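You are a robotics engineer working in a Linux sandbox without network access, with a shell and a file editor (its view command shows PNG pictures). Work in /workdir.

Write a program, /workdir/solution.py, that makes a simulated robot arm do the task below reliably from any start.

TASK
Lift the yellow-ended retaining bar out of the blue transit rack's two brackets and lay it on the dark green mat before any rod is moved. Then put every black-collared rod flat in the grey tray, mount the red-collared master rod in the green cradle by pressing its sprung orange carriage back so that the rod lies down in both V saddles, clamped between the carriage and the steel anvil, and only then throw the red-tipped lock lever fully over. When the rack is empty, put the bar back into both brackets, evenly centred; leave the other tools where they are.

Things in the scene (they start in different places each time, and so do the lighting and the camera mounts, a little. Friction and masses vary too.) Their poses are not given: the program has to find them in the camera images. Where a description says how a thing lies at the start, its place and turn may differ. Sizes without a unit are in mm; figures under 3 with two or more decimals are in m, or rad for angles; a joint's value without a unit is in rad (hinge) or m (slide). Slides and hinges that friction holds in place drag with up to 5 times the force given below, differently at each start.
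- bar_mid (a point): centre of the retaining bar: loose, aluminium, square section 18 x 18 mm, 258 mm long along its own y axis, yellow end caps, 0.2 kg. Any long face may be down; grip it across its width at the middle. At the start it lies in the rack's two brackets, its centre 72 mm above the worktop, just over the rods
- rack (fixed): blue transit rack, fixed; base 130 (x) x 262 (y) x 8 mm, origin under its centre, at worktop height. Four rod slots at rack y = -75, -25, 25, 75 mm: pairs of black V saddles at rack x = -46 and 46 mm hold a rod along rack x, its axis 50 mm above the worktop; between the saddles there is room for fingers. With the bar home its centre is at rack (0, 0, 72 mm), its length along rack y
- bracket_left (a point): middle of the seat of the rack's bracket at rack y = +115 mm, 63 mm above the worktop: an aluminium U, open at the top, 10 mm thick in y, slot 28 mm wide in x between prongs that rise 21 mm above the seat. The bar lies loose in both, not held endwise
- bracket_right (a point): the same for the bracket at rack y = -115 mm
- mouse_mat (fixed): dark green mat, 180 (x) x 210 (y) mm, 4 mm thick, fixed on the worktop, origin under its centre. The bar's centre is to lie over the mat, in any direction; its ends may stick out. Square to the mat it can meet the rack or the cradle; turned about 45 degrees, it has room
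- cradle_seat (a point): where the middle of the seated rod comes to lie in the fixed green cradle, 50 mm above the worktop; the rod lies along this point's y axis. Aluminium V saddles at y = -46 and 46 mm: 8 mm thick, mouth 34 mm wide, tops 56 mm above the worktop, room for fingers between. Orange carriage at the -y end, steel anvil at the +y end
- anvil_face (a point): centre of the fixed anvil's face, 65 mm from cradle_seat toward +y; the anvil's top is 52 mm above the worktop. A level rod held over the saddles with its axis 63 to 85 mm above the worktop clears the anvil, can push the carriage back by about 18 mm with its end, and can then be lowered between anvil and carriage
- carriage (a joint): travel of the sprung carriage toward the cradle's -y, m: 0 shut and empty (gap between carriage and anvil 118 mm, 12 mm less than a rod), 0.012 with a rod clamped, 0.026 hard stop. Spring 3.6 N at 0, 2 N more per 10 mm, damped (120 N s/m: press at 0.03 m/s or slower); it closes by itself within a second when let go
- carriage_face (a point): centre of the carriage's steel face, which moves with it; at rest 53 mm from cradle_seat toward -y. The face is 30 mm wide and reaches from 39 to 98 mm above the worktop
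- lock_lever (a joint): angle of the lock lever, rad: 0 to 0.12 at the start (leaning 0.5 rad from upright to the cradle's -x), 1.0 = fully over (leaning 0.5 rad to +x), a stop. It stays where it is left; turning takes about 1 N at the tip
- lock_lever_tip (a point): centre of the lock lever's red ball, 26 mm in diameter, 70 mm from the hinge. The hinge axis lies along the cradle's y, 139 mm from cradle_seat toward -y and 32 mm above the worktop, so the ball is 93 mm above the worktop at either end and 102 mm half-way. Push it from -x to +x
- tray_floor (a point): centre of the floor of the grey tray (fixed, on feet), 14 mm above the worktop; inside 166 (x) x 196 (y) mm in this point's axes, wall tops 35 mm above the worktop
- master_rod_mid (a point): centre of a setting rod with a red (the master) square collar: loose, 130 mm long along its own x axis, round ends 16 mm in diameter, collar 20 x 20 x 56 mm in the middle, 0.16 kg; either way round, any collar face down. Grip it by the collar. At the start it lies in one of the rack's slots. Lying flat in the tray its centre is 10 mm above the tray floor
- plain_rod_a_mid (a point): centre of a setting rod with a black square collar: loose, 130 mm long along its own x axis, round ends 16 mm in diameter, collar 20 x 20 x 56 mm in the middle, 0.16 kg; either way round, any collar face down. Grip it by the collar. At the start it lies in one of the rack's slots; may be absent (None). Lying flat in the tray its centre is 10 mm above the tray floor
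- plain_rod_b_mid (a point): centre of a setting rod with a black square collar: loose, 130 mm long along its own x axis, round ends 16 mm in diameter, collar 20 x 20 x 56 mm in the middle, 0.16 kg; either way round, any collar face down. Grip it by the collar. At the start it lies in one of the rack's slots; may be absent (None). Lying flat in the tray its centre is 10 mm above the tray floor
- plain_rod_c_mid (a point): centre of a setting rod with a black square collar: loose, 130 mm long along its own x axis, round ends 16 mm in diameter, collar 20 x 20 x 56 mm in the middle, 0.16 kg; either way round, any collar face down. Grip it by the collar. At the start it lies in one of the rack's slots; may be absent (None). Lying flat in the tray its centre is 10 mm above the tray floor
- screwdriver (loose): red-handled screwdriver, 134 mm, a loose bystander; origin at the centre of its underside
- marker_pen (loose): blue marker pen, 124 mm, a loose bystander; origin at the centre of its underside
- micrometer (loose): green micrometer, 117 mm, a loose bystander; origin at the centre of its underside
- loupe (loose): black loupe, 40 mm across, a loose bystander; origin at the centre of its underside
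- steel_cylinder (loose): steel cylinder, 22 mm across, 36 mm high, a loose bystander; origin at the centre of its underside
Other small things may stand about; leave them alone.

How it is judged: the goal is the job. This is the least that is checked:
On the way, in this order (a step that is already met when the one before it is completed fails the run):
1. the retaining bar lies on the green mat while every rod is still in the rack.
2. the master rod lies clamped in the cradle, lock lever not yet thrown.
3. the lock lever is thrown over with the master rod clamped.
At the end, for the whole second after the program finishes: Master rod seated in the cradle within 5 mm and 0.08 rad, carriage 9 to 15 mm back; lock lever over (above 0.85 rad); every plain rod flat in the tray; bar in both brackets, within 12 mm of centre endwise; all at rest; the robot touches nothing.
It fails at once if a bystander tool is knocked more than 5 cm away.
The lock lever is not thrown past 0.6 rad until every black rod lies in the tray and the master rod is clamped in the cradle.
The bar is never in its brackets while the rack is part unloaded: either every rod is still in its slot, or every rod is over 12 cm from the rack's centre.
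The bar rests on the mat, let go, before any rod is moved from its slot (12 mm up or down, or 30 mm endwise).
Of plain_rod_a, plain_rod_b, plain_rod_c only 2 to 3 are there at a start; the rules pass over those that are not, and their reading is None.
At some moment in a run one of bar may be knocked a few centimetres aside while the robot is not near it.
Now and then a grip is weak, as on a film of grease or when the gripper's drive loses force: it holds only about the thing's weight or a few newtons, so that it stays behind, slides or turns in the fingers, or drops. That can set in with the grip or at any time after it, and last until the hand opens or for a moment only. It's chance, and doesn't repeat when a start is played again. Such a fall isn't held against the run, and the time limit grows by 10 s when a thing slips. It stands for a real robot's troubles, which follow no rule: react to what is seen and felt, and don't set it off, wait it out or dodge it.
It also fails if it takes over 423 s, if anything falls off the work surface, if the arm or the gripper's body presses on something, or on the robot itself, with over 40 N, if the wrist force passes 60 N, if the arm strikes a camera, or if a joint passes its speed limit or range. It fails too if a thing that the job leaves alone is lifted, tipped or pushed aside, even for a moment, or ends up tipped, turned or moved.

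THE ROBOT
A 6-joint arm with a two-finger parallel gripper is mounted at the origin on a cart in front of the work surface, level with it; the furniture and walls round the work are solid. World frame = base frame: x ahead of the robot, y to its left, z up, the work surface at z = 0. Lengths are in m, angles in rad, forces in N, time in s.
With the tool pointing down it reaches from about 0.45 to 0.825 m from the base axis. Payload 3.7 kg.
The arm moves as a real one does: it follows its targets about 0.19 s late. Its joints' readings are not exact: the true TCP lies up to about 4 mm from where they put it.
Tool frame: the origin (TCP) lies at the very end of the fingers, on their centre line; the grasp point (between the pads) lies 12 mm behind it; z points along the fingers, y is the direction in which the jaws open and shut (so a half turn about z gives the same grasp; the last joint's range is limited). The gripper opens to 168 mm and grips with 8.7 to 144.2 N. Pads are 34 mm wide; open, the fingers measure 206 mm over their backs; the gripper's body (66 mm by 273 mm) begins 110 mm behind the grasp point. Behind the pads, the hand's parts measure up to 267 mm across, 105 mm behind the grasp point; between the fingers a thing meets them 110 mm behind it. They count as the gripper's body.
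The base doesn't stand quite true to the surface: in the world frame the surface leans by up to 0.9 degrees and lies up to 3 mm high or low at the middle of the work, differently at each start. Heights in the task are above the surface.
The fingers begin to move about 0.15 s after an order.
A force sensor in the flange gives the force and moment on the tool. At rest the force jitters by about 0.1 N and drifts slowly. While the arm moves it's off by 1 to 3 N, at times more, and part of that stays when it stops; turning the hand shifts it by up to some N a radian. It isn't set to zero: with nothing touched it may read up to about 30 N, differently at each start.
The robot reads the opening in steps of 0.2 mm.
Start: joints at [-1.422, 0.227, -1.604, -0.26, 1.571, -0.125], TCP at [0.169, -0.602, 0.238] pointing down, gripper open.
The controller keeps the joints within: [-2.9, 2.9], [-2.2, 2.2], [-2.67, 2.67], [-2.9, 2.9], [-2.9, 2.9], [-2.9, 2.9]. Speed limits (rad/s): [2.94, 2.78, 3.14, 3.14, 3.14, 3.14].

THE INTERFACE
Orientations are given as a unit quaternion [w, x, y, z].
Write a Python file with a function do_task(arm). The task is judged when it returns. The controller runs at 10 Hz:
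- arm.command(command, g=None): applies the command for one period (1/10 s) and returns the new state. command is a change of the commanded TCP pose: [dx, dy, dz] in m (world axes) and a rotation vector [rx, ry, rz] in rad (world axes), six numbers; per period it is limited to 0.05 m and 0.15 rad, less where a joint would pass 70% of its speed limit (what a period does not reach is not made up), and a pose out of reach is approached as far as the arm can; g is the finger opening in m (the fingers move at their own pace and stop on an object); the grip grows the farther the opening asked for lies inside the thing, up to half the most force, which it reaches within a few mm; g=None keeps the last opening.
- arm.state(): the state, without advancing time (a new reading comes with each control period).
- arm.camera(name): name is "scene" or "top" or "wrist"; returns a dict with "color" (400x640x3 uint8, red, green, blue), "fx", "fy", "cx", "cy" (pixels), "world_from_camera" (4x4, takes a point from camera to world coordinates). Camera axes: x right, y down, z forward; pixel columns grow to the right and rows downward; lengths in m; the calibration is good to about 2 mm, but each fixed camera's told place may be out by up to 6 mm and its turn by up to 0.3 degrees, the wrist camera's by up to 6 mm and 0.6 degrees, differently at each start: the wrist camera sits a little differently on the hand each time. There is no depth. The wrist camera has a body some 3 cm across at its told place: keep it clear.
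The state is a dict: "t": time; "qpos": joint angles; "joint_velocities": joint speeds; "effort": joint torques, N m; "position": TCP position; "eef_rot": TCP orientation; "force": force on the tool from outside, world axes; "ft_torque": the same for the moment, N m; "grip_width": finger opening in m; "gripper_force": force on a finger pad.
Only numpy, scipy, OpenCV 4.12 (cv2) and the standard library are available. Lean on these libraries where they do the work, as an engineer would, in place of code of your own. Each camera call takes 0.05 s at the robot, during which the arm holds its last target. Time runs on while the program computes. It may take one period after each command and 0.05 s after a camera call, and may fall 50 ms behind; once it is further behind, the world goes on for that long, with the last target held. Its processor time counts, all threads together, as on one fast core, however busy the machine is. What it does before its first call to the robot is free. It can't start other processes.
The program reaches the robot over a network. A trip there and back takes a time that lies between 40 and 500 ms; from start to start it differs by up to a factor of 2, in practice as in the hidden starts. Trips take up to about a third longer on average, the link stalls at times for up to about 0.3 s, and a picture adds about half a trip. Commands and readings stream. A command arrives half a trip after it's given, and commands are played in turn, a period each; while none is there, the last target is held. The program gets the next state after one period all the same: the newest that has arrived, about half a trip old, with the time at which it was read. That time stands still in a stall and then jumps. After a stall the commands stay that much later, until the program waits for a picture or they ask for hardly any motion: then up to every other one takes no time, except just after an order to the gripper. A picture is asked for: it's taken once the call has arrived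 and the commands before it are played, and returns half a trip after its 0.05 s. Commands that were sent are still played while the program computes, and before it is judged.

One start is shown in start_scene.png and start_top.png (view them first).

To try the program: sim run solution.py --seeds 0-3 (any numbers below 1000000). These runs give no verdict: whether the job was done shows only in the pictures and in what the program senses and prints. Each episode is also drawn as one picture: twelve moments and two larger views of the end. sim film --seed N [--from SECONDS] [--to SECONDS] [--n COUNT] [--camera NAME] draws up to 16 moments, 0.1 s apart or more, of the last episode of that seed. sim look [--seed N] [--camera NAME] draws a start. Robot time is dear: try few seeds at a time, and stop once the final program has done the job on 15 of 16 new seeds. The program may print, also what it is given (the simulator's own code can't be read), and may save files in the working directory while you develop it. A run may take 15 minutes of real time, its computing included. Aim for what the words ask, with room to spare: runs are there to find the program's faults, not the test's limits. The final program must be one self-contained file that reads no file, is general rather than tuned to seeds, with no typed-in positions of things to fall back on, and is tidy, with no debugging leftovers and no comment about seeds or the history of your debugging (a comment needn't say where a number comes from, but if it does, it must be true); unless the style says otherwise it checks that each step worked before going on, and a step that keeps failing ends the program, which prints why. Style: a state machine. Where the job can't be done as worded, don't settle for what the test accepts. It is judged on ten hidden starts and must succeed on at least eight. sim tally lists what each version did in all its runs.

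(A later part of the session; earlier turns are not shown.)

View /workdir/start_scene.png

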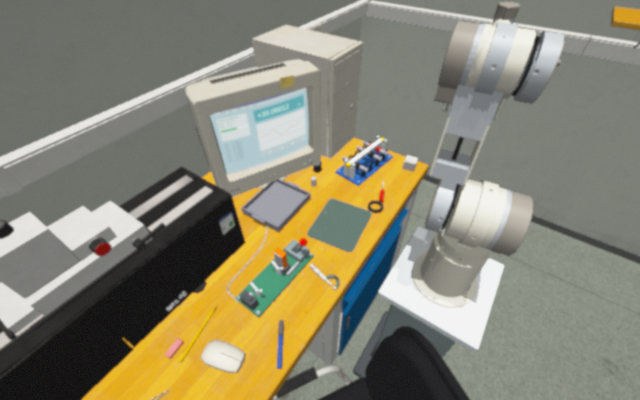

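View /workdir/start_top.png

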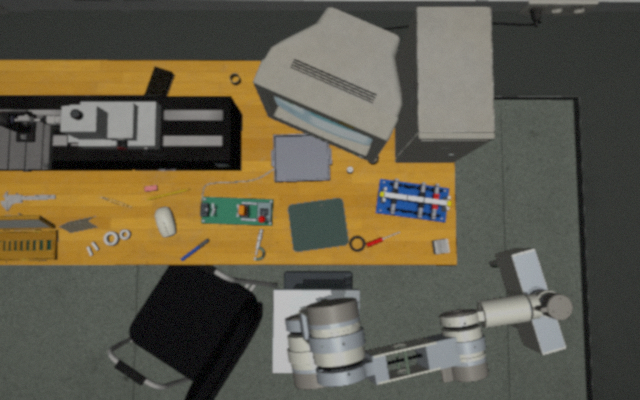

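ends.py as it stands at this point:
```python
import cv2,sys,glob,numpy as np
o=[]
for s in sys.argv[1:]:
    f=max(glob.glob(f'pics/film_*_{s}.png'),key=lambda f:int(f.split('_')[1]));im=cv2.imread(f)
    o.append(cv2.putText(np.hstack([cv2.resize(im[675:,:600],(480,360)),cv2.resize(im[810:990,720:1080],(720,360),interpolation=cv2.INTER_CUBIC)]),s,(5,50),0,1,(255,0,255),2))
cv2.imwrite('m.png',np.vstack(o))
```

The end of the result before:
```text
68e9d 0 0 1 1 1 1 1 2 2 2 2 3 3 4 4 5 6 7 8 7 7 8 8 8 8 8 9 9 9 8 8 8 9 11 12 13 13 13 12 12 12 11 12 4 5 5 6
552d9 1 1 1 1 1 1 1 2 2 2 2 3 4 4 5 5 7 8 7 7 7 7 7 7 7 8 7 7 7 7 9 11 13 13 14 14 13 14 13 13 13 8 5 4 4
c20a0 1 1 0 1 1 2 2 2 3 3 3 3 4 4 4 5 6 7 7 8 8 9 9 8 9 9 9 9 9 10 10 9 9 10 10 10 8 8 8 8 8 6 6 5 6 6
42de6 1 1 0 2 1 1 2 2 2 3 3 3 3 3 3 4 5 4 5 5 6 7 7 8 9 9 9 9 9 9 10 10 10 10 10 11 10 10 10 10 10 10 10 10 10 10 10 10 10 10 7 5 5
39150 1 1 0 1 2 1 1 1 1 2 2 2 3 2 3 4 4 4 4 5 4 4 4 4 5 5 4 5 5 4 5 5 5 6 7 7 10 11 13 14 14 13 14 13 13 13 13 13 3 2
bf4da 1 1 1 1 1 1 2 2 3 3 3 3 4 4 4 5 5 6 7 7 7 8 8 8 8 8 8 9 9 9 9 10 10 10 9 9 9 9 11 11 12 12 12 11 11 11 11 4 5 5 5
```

```bash
cd /workdir; grep -n '#\|"""' solution.py | cut -c1-140; python - <<'E'
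import re,collections
s=open('/workdir/solution.py').read();c=collections.Counter(re.findall(r'[A-Za-z_]\w*',s))
print([n for n in set(re.findall(r'def (\w+)',s)+re.findall(r'\b([A-Z_]{3,})\b',s)+re.findall(r'self\.(\w+)',s)) if c[n]==1], s.count('\n'))
E
python -m pyflakes solution.py; grep -n "open(\|seed" solution.py
```

```bash
cd /workdir; sim run solution.py --seeds 119-125 2>&1 | tee val_e.txt | grep -v "  CHECK_"; python ends.py 119 120 121 122 123 124 125; sim tally | tail -4
```

```text
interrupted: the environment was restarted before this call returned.
```

```text
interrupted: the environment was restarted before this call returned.
```

Call bash:
```json
{"restart": true}
```

```bash
cd /workdir; timeout 20 sim tally | tail -4; cat val_e.txt 2>/dev/null | grep -v "  CHECK_" | head -80; ls pics | grep -E "_1(19|2[0-5])\.png"; pgrep -af "sim run"; python -m py_compile solution.py && echo compiles; wc -l solution.py; grep -n "open(\|seed\|pickle" solution.py; grep -n '#' solution.py | cut -c1-130
```

```text
version 14, dev.py: 2 runs, on seeds 23-24; peak wrist force 25 N, highest fall 82 mm, largest shift of a thing to be left alone 0 mm
version 15, solution.py: 10 runs, on seeds 100-109; peak wrist force 35 N, highest fall 0 mm, largest shift of a thing to be left alone 0 mm
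version 16, dev.py: 2 runs, on seeds 106,109; peak wrist force 28 N, highest fall 0 mm, largest shift of a thing to be left alone 0 mm
version 17, solution.py as it stands: 18 runs, on seeds 106,109-125; peak wrist force 38 N, highest fall 1 mm, largest shift of a thing to be left alone 0 mm
seed 119: ran (244.04 s, 15.32 s of it while the program computed)
  peaks (forces smoothed over 0.04 s; joint_speed as a share of its limit): {'wrist_N': 29.48, 'joint_speed': 0.45}
  printed:
       2.6 s  SURVEY
      27.3 s  LAY_BAR_ON_MAT
      64.5 s  STOW_PLAIN_ROD
      98.6 s  STOW_PLAIN_ROD
     132.5 s  MOUNT_MASTER
     182.3 s  THROW_LEVER
     210.0 s  RETURN_BAR
     241.1 s  DONE
seed 120: ran (235.2 s, 15.92 s of it while the program computed)
  peaks (forces smoothed over 0.04 s; joint_speed as a share of its limit): {'wrist_N': 18.83, 'joint_speed': 0.43}
  printed:
       2.3 s  SURVEY
      26.3 s  LAY_BAR_ON_MAT
      62.2 s  STOW_PLAIN_ROD
      94.7 s  STOW_PLAIN_ROD
     128.0 s  MOUNT_MASTER
     176.3 s  THROW_LEVER
     202.3 s  RETURN_BAR
     232.2 s  DONE
seed 121: ran (295.39 s, 18.57 s of it while the program computed)
  peaks (forces smoothed over 0.04 s; joint_speed as a share of its limit): {'wrist_N': 24.51, 'joint_speed': 0.45}
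  printed:
       3.1 s  SURVEY
      31.3 s  LAY_BAR_ON_MAT
      80.9 s  LAY_BAR_ON_MAT
     117.8 s  STOW_PLAIN_ROD
     152.9 s  STOW_PLAIN_ROD
     187.8 s  MOUNT_MASTER
     233.7 s  THROW_LEVER
     261.3 s  RETURN_BAR
     292.3 s  DONE
seed 122: ran (271.16 s, 18.32 s of it while the program computed)
  peaks (forces smoothed over 0.04 s; joint_speed as a share of its limit): {'wrist_N': 21.62, 'joint_speed': 0.4}
  printed:
       2.2 s  SURVEY
      28.4 s  LAY_BAR_ON_MAT
      64.7 s  STOW_PLAIN_ROD
      97.9 s  STOW_PLAIN_ROD
     130.4 s  STOW_PLAIN_ROD
     163.1 s  MOUNT_MASTER
     212.1 s  THROW_LEVER
     239.1 s  RETURN_BAR
     268.5 s  DONE
compiles
1457 solution.py
21:# The arm and the hand.
32:# Speeds, forces and margins. The arm is very stiff, so the fingers are kept off everything
33:# fixed, and a thing is set down in a light grip, in which it slides before the force gets high.
43:# A lens may be smeared in places, so a colour also counts if it shows with this much haze removed.
47:# The fixtures, each in its own frame. An outline is (half x, half y, bottom, top).
61:# Their solid parts, as upright boxes: (x, y, half x, half y, top).
73:               (0, 0.080, 0.025, 0.015, 0.052),     # anvil
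74:               (0, -0.072, 0.016, 0.019, 0.099),    # carriage
75:               (0, -0.082, 0.034, 0.030, 0.020),    # its rails
76:               (0, -0.139, 0.036, 0.024, 0.045)],   # lever housing
80:# The worktop, and keep-out zones for the cell's permanent furniture, as upright boxes:
81:# (x, y, yaw, half x, half y, top).
83:    (0.5, 0.0, 0.0, 1.0, 1.0, 0.0),               # worktop
84:    (0.847, -0.412, 0.0, 0.222, 0.113, 0.45),     # computer tower
85:    (0.878, -0.101, -0.404, 0.200, 0.213, 0.49),  # monitor
86:    (0.696, 0.768, 0.0, 0.110, 0.500, 0.40),      # measuring machine
117:# ---------------------------------------------------------------- geometry
261:# ---------------------------------------------------------------- pictures
512:# ---------------------------------------------------------------- calibration
636:# ---------------------------------------------------------------- motion
870:# ---------------------------------------------------------------- grips
984:# ---------------------------------------------------------------- the job
1047:    # Where things belong.
1142:    # Looking.
1198:    # Handling.
1224:            # Off the fixtures it may lie on a tool, so the fingers stay well above its underside.
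1282:    # The states.
```

```bash
cd /workdir; tail -5 val_e.txt; grep -c "^seed" val_e.txt; for s in 119 120 121 122 123 124 125; do echo -n "$s: "; timeout 25 sim film --seed $s --n 2 --camera top 2>&1 | tail -1; done
```

```text
     228.0 s  CHECK_LEVER
     232.3 s  CHECK_BAR_HOME
     239.1 s  RETURN_BAR
     263.4 s  CHECK_BAR_HOME
     268.5 s  DONE
4
119: picture: /workdir/pics/part_7_119.png
120: picture: /workdir/pics/part_8_120.png
121: picture: /workdir/pics/part_9_121.png
122: picture: /workdir/pics/part_10_122.png
123: picture: /workdir/pics/part_11_123.png
124: picture: /workdir/pics/part_12_124.png
125: picture: /workdir/pics/part_13_125.png
```

```bash
cd /workdir; python - <<'E'
import cv2,numpy as np
o=[]
for k,s in enumerate(range(119,126)):
    im=cv2.imread(f'pics/part_{7+k}_{s}.png');print(im.shape)
    o.append(cv2.putText(im,str(s),(5,50),0,1,(255,0,255),2))
cv2.imwrite('m.png',np.vstack(o))
E
```

View /workdir/m.png

```text
(450, 1200, 3)
(450, 1200, 3)
(450, 1200, 3)
(450, 1200, 3)
(450, 1200, 3)
(450, 1200, 3)
(450, 1200, 3)
```

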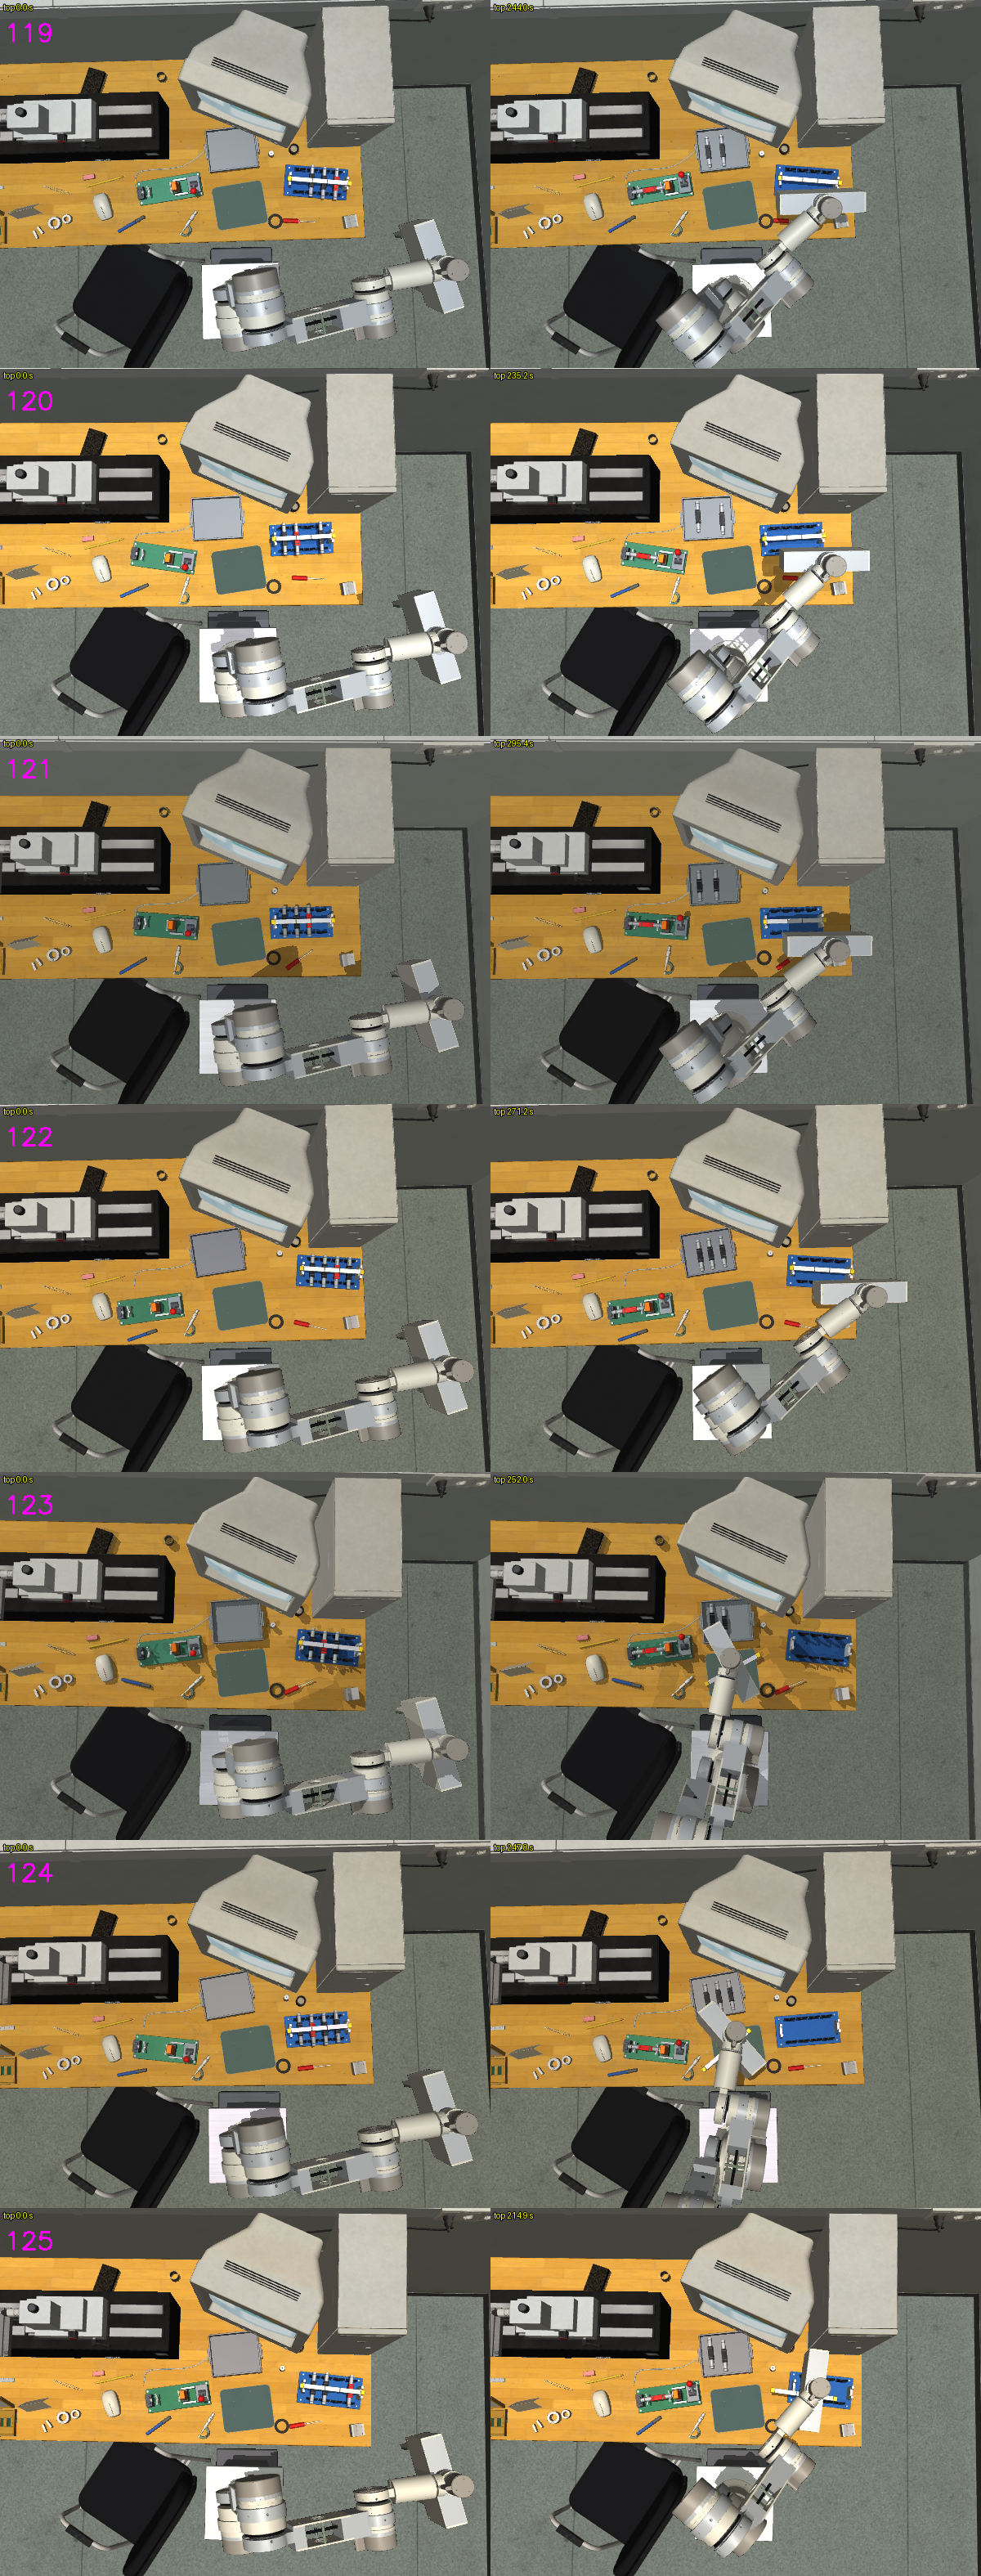

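```bash
cd /workdir; timeout 560 sim run solution.py --seeds 123-125 > val_f.txt 2>&1; grep -v "  CHECK_" val_f.txt; python ends.py 123 124 125; timeout 10 sim tally | tail -1; timeout 20 sim film --seed 121 --from 46 --to 82 --n 8 --camera top
```

View /workdir/m.png

```text
seed 123: ran (279.94 s, 18.12 s of it while the program computed)
  peaks (forces smoothed over 0.04 s; joint_speed as a share of its limit): {'wrist_N': 33.35, 'joint_speed': 0.42}
  printed:
       2.6 s  SURVEY
      28.0 s  LAY_BAR_ON_MAT
      59.0 s  LAY_BAR_ON_MAT
      96.4 s  STOW_PLAIN_ROD
     131.5 s  STOW_PLAIN_ROD
     166.6 s  MOUNT_MASTER
     216.9 s  THROW_LEVER
     245.3 s  RETURN_BAR
     276.7 s  DONE
seed 124: ran (276.07 s, 17.4 s of it while the program computed)
  peaks (forces smoothed over 0.04 s; joint_speed as a share of its limit): {'wrist_N': 23.1, 'joint_speed': 0.45}
  printed:
       2.8 s  SURVEY
      28.0 s  LAY_BAR_ON_MAT
      64.1 s  STOW_PLAIN_ROD
      98.5 s  STOW_PLAIN_ROD
     132.0 s  STOW_PLAIN_ROD
     166.2 s  MOUNT_MASTER
     215.7 s  THROW_LEVER
     243.2 s  RETURN_BAR
     273.1 s  DONE
seed 125: ran (228.52 s, 13.99 s of it while the program computed)
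  peaks (forces smoothed over 0.04 s; joint_speed as a share of its limit): {'wrist_N': 29.24, 'joint_speed': 0.4}
  printed:
       2.5 s  SURVEY
      25.8 s  LAY_BAR_ON_MAT
      59.9 s  STOW_PLAIN_ROD
      92.5 s  STOW_PLAIN_ROD
     124.2 s  MOUNT_MASTER
     169.5 s  THROW_LEVER
     196.2 s  RETURN_BAR
     225.8 s  DONE
version 17, solution.py as it stands: 21 runs, on seeds 106,109-125; peak wrist force 38 N, highest fall 1 mm, largest shift of a thing to be left alone 0 mm
picture: /workdir/pics/part_14_121.png
Traceback (most recent call last):
  File "/workdir/ends.py", line 4, in <module>
    f=max(glob.glob(f'pics/film_*_{s}.png'),key=lambda f:int(f.split('_')[1]));im=cv2.imread(f)
ValueError: max() iterable argument is empty
```

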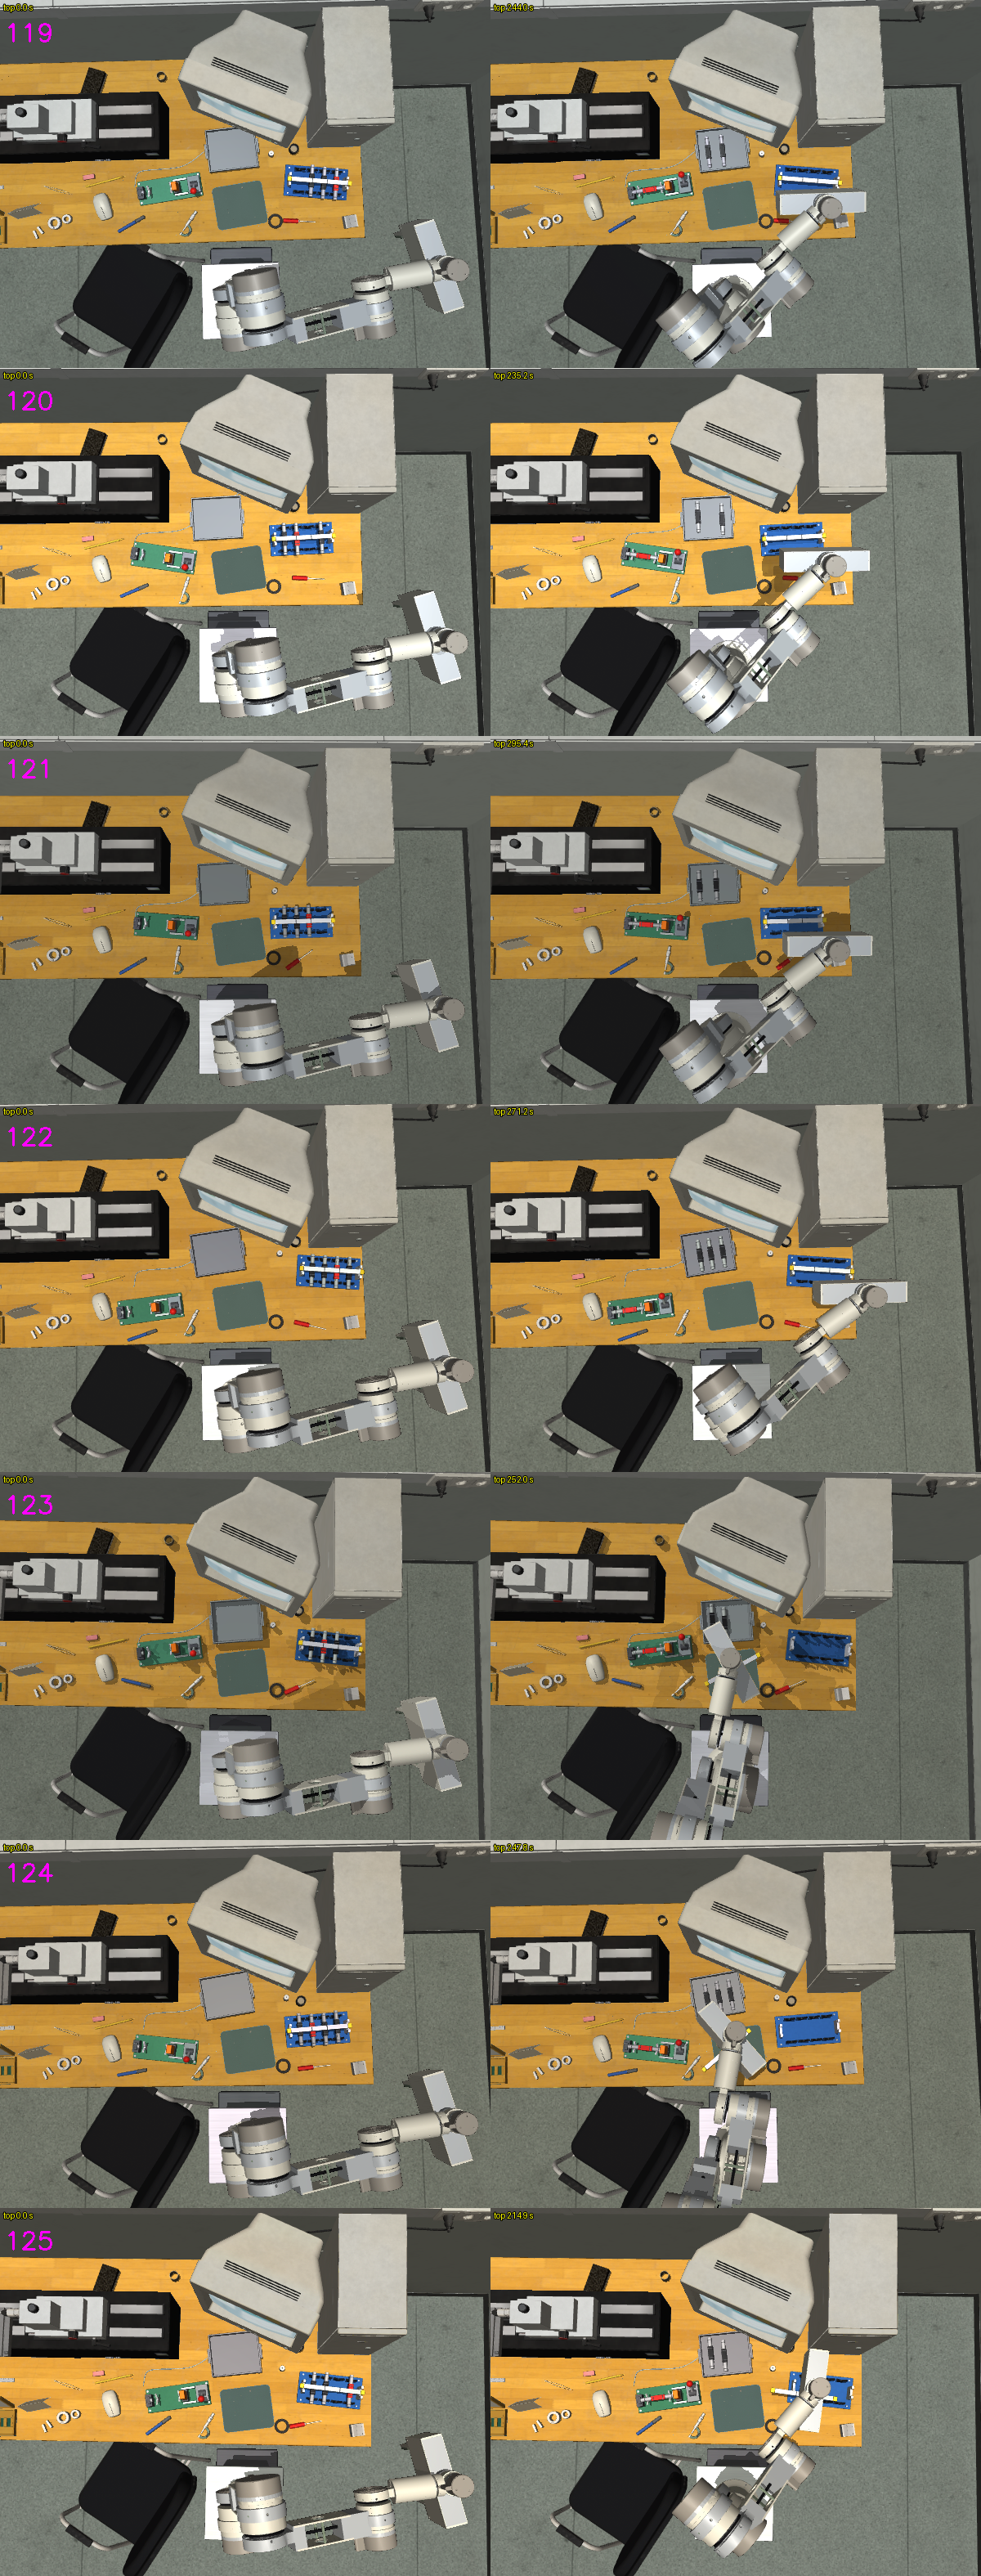

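```bash
cd /workdir; F=""; for s in 123 124 125; do F="$F $(timeout 15 sim film --seed $s --n 2 --camera top | tail -1 | cut -d' ' -f2)"; done; python - $F <<'E'
import cv2,sys,numpy as np
print(sys.argv[1:])
cv2.imwrite('m2.png',np.vstack([cv2.resize(cv2.imread(f)[:24,600:700],(900,40)) if 0 else cv2.resize(cv2.imread(f)[130:300,730:1090],None,fx=2.5,fy=2.5,interpolation=cv2.INTER_CUBIC) for f in sys.argv[1:]]))
E
```

View /workdir/m2.png

```text
['/workdir/pics/part_15_123.png', '/workdir/pics/part_16_124.png', '/workdir/pics/part_17_125.png']
```

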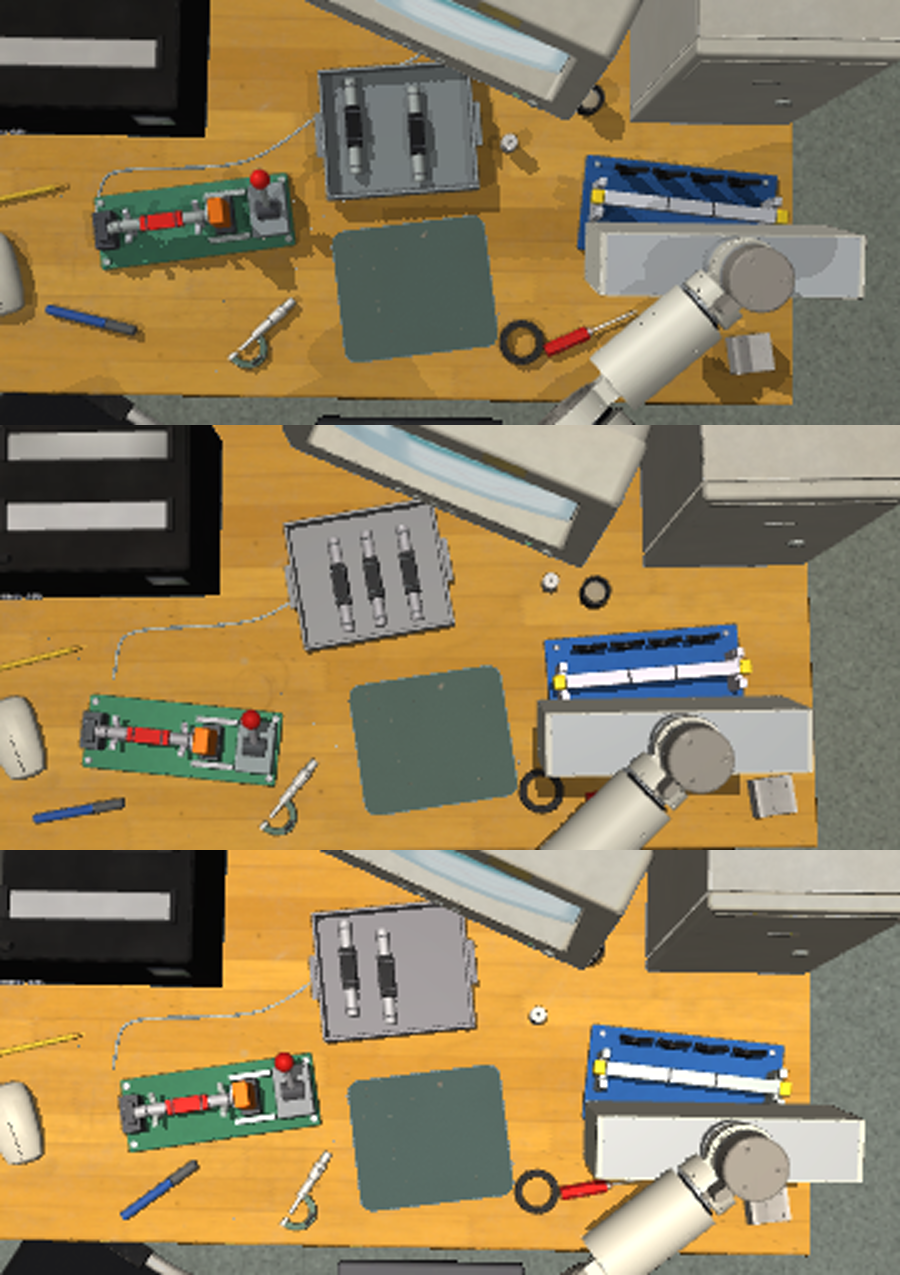

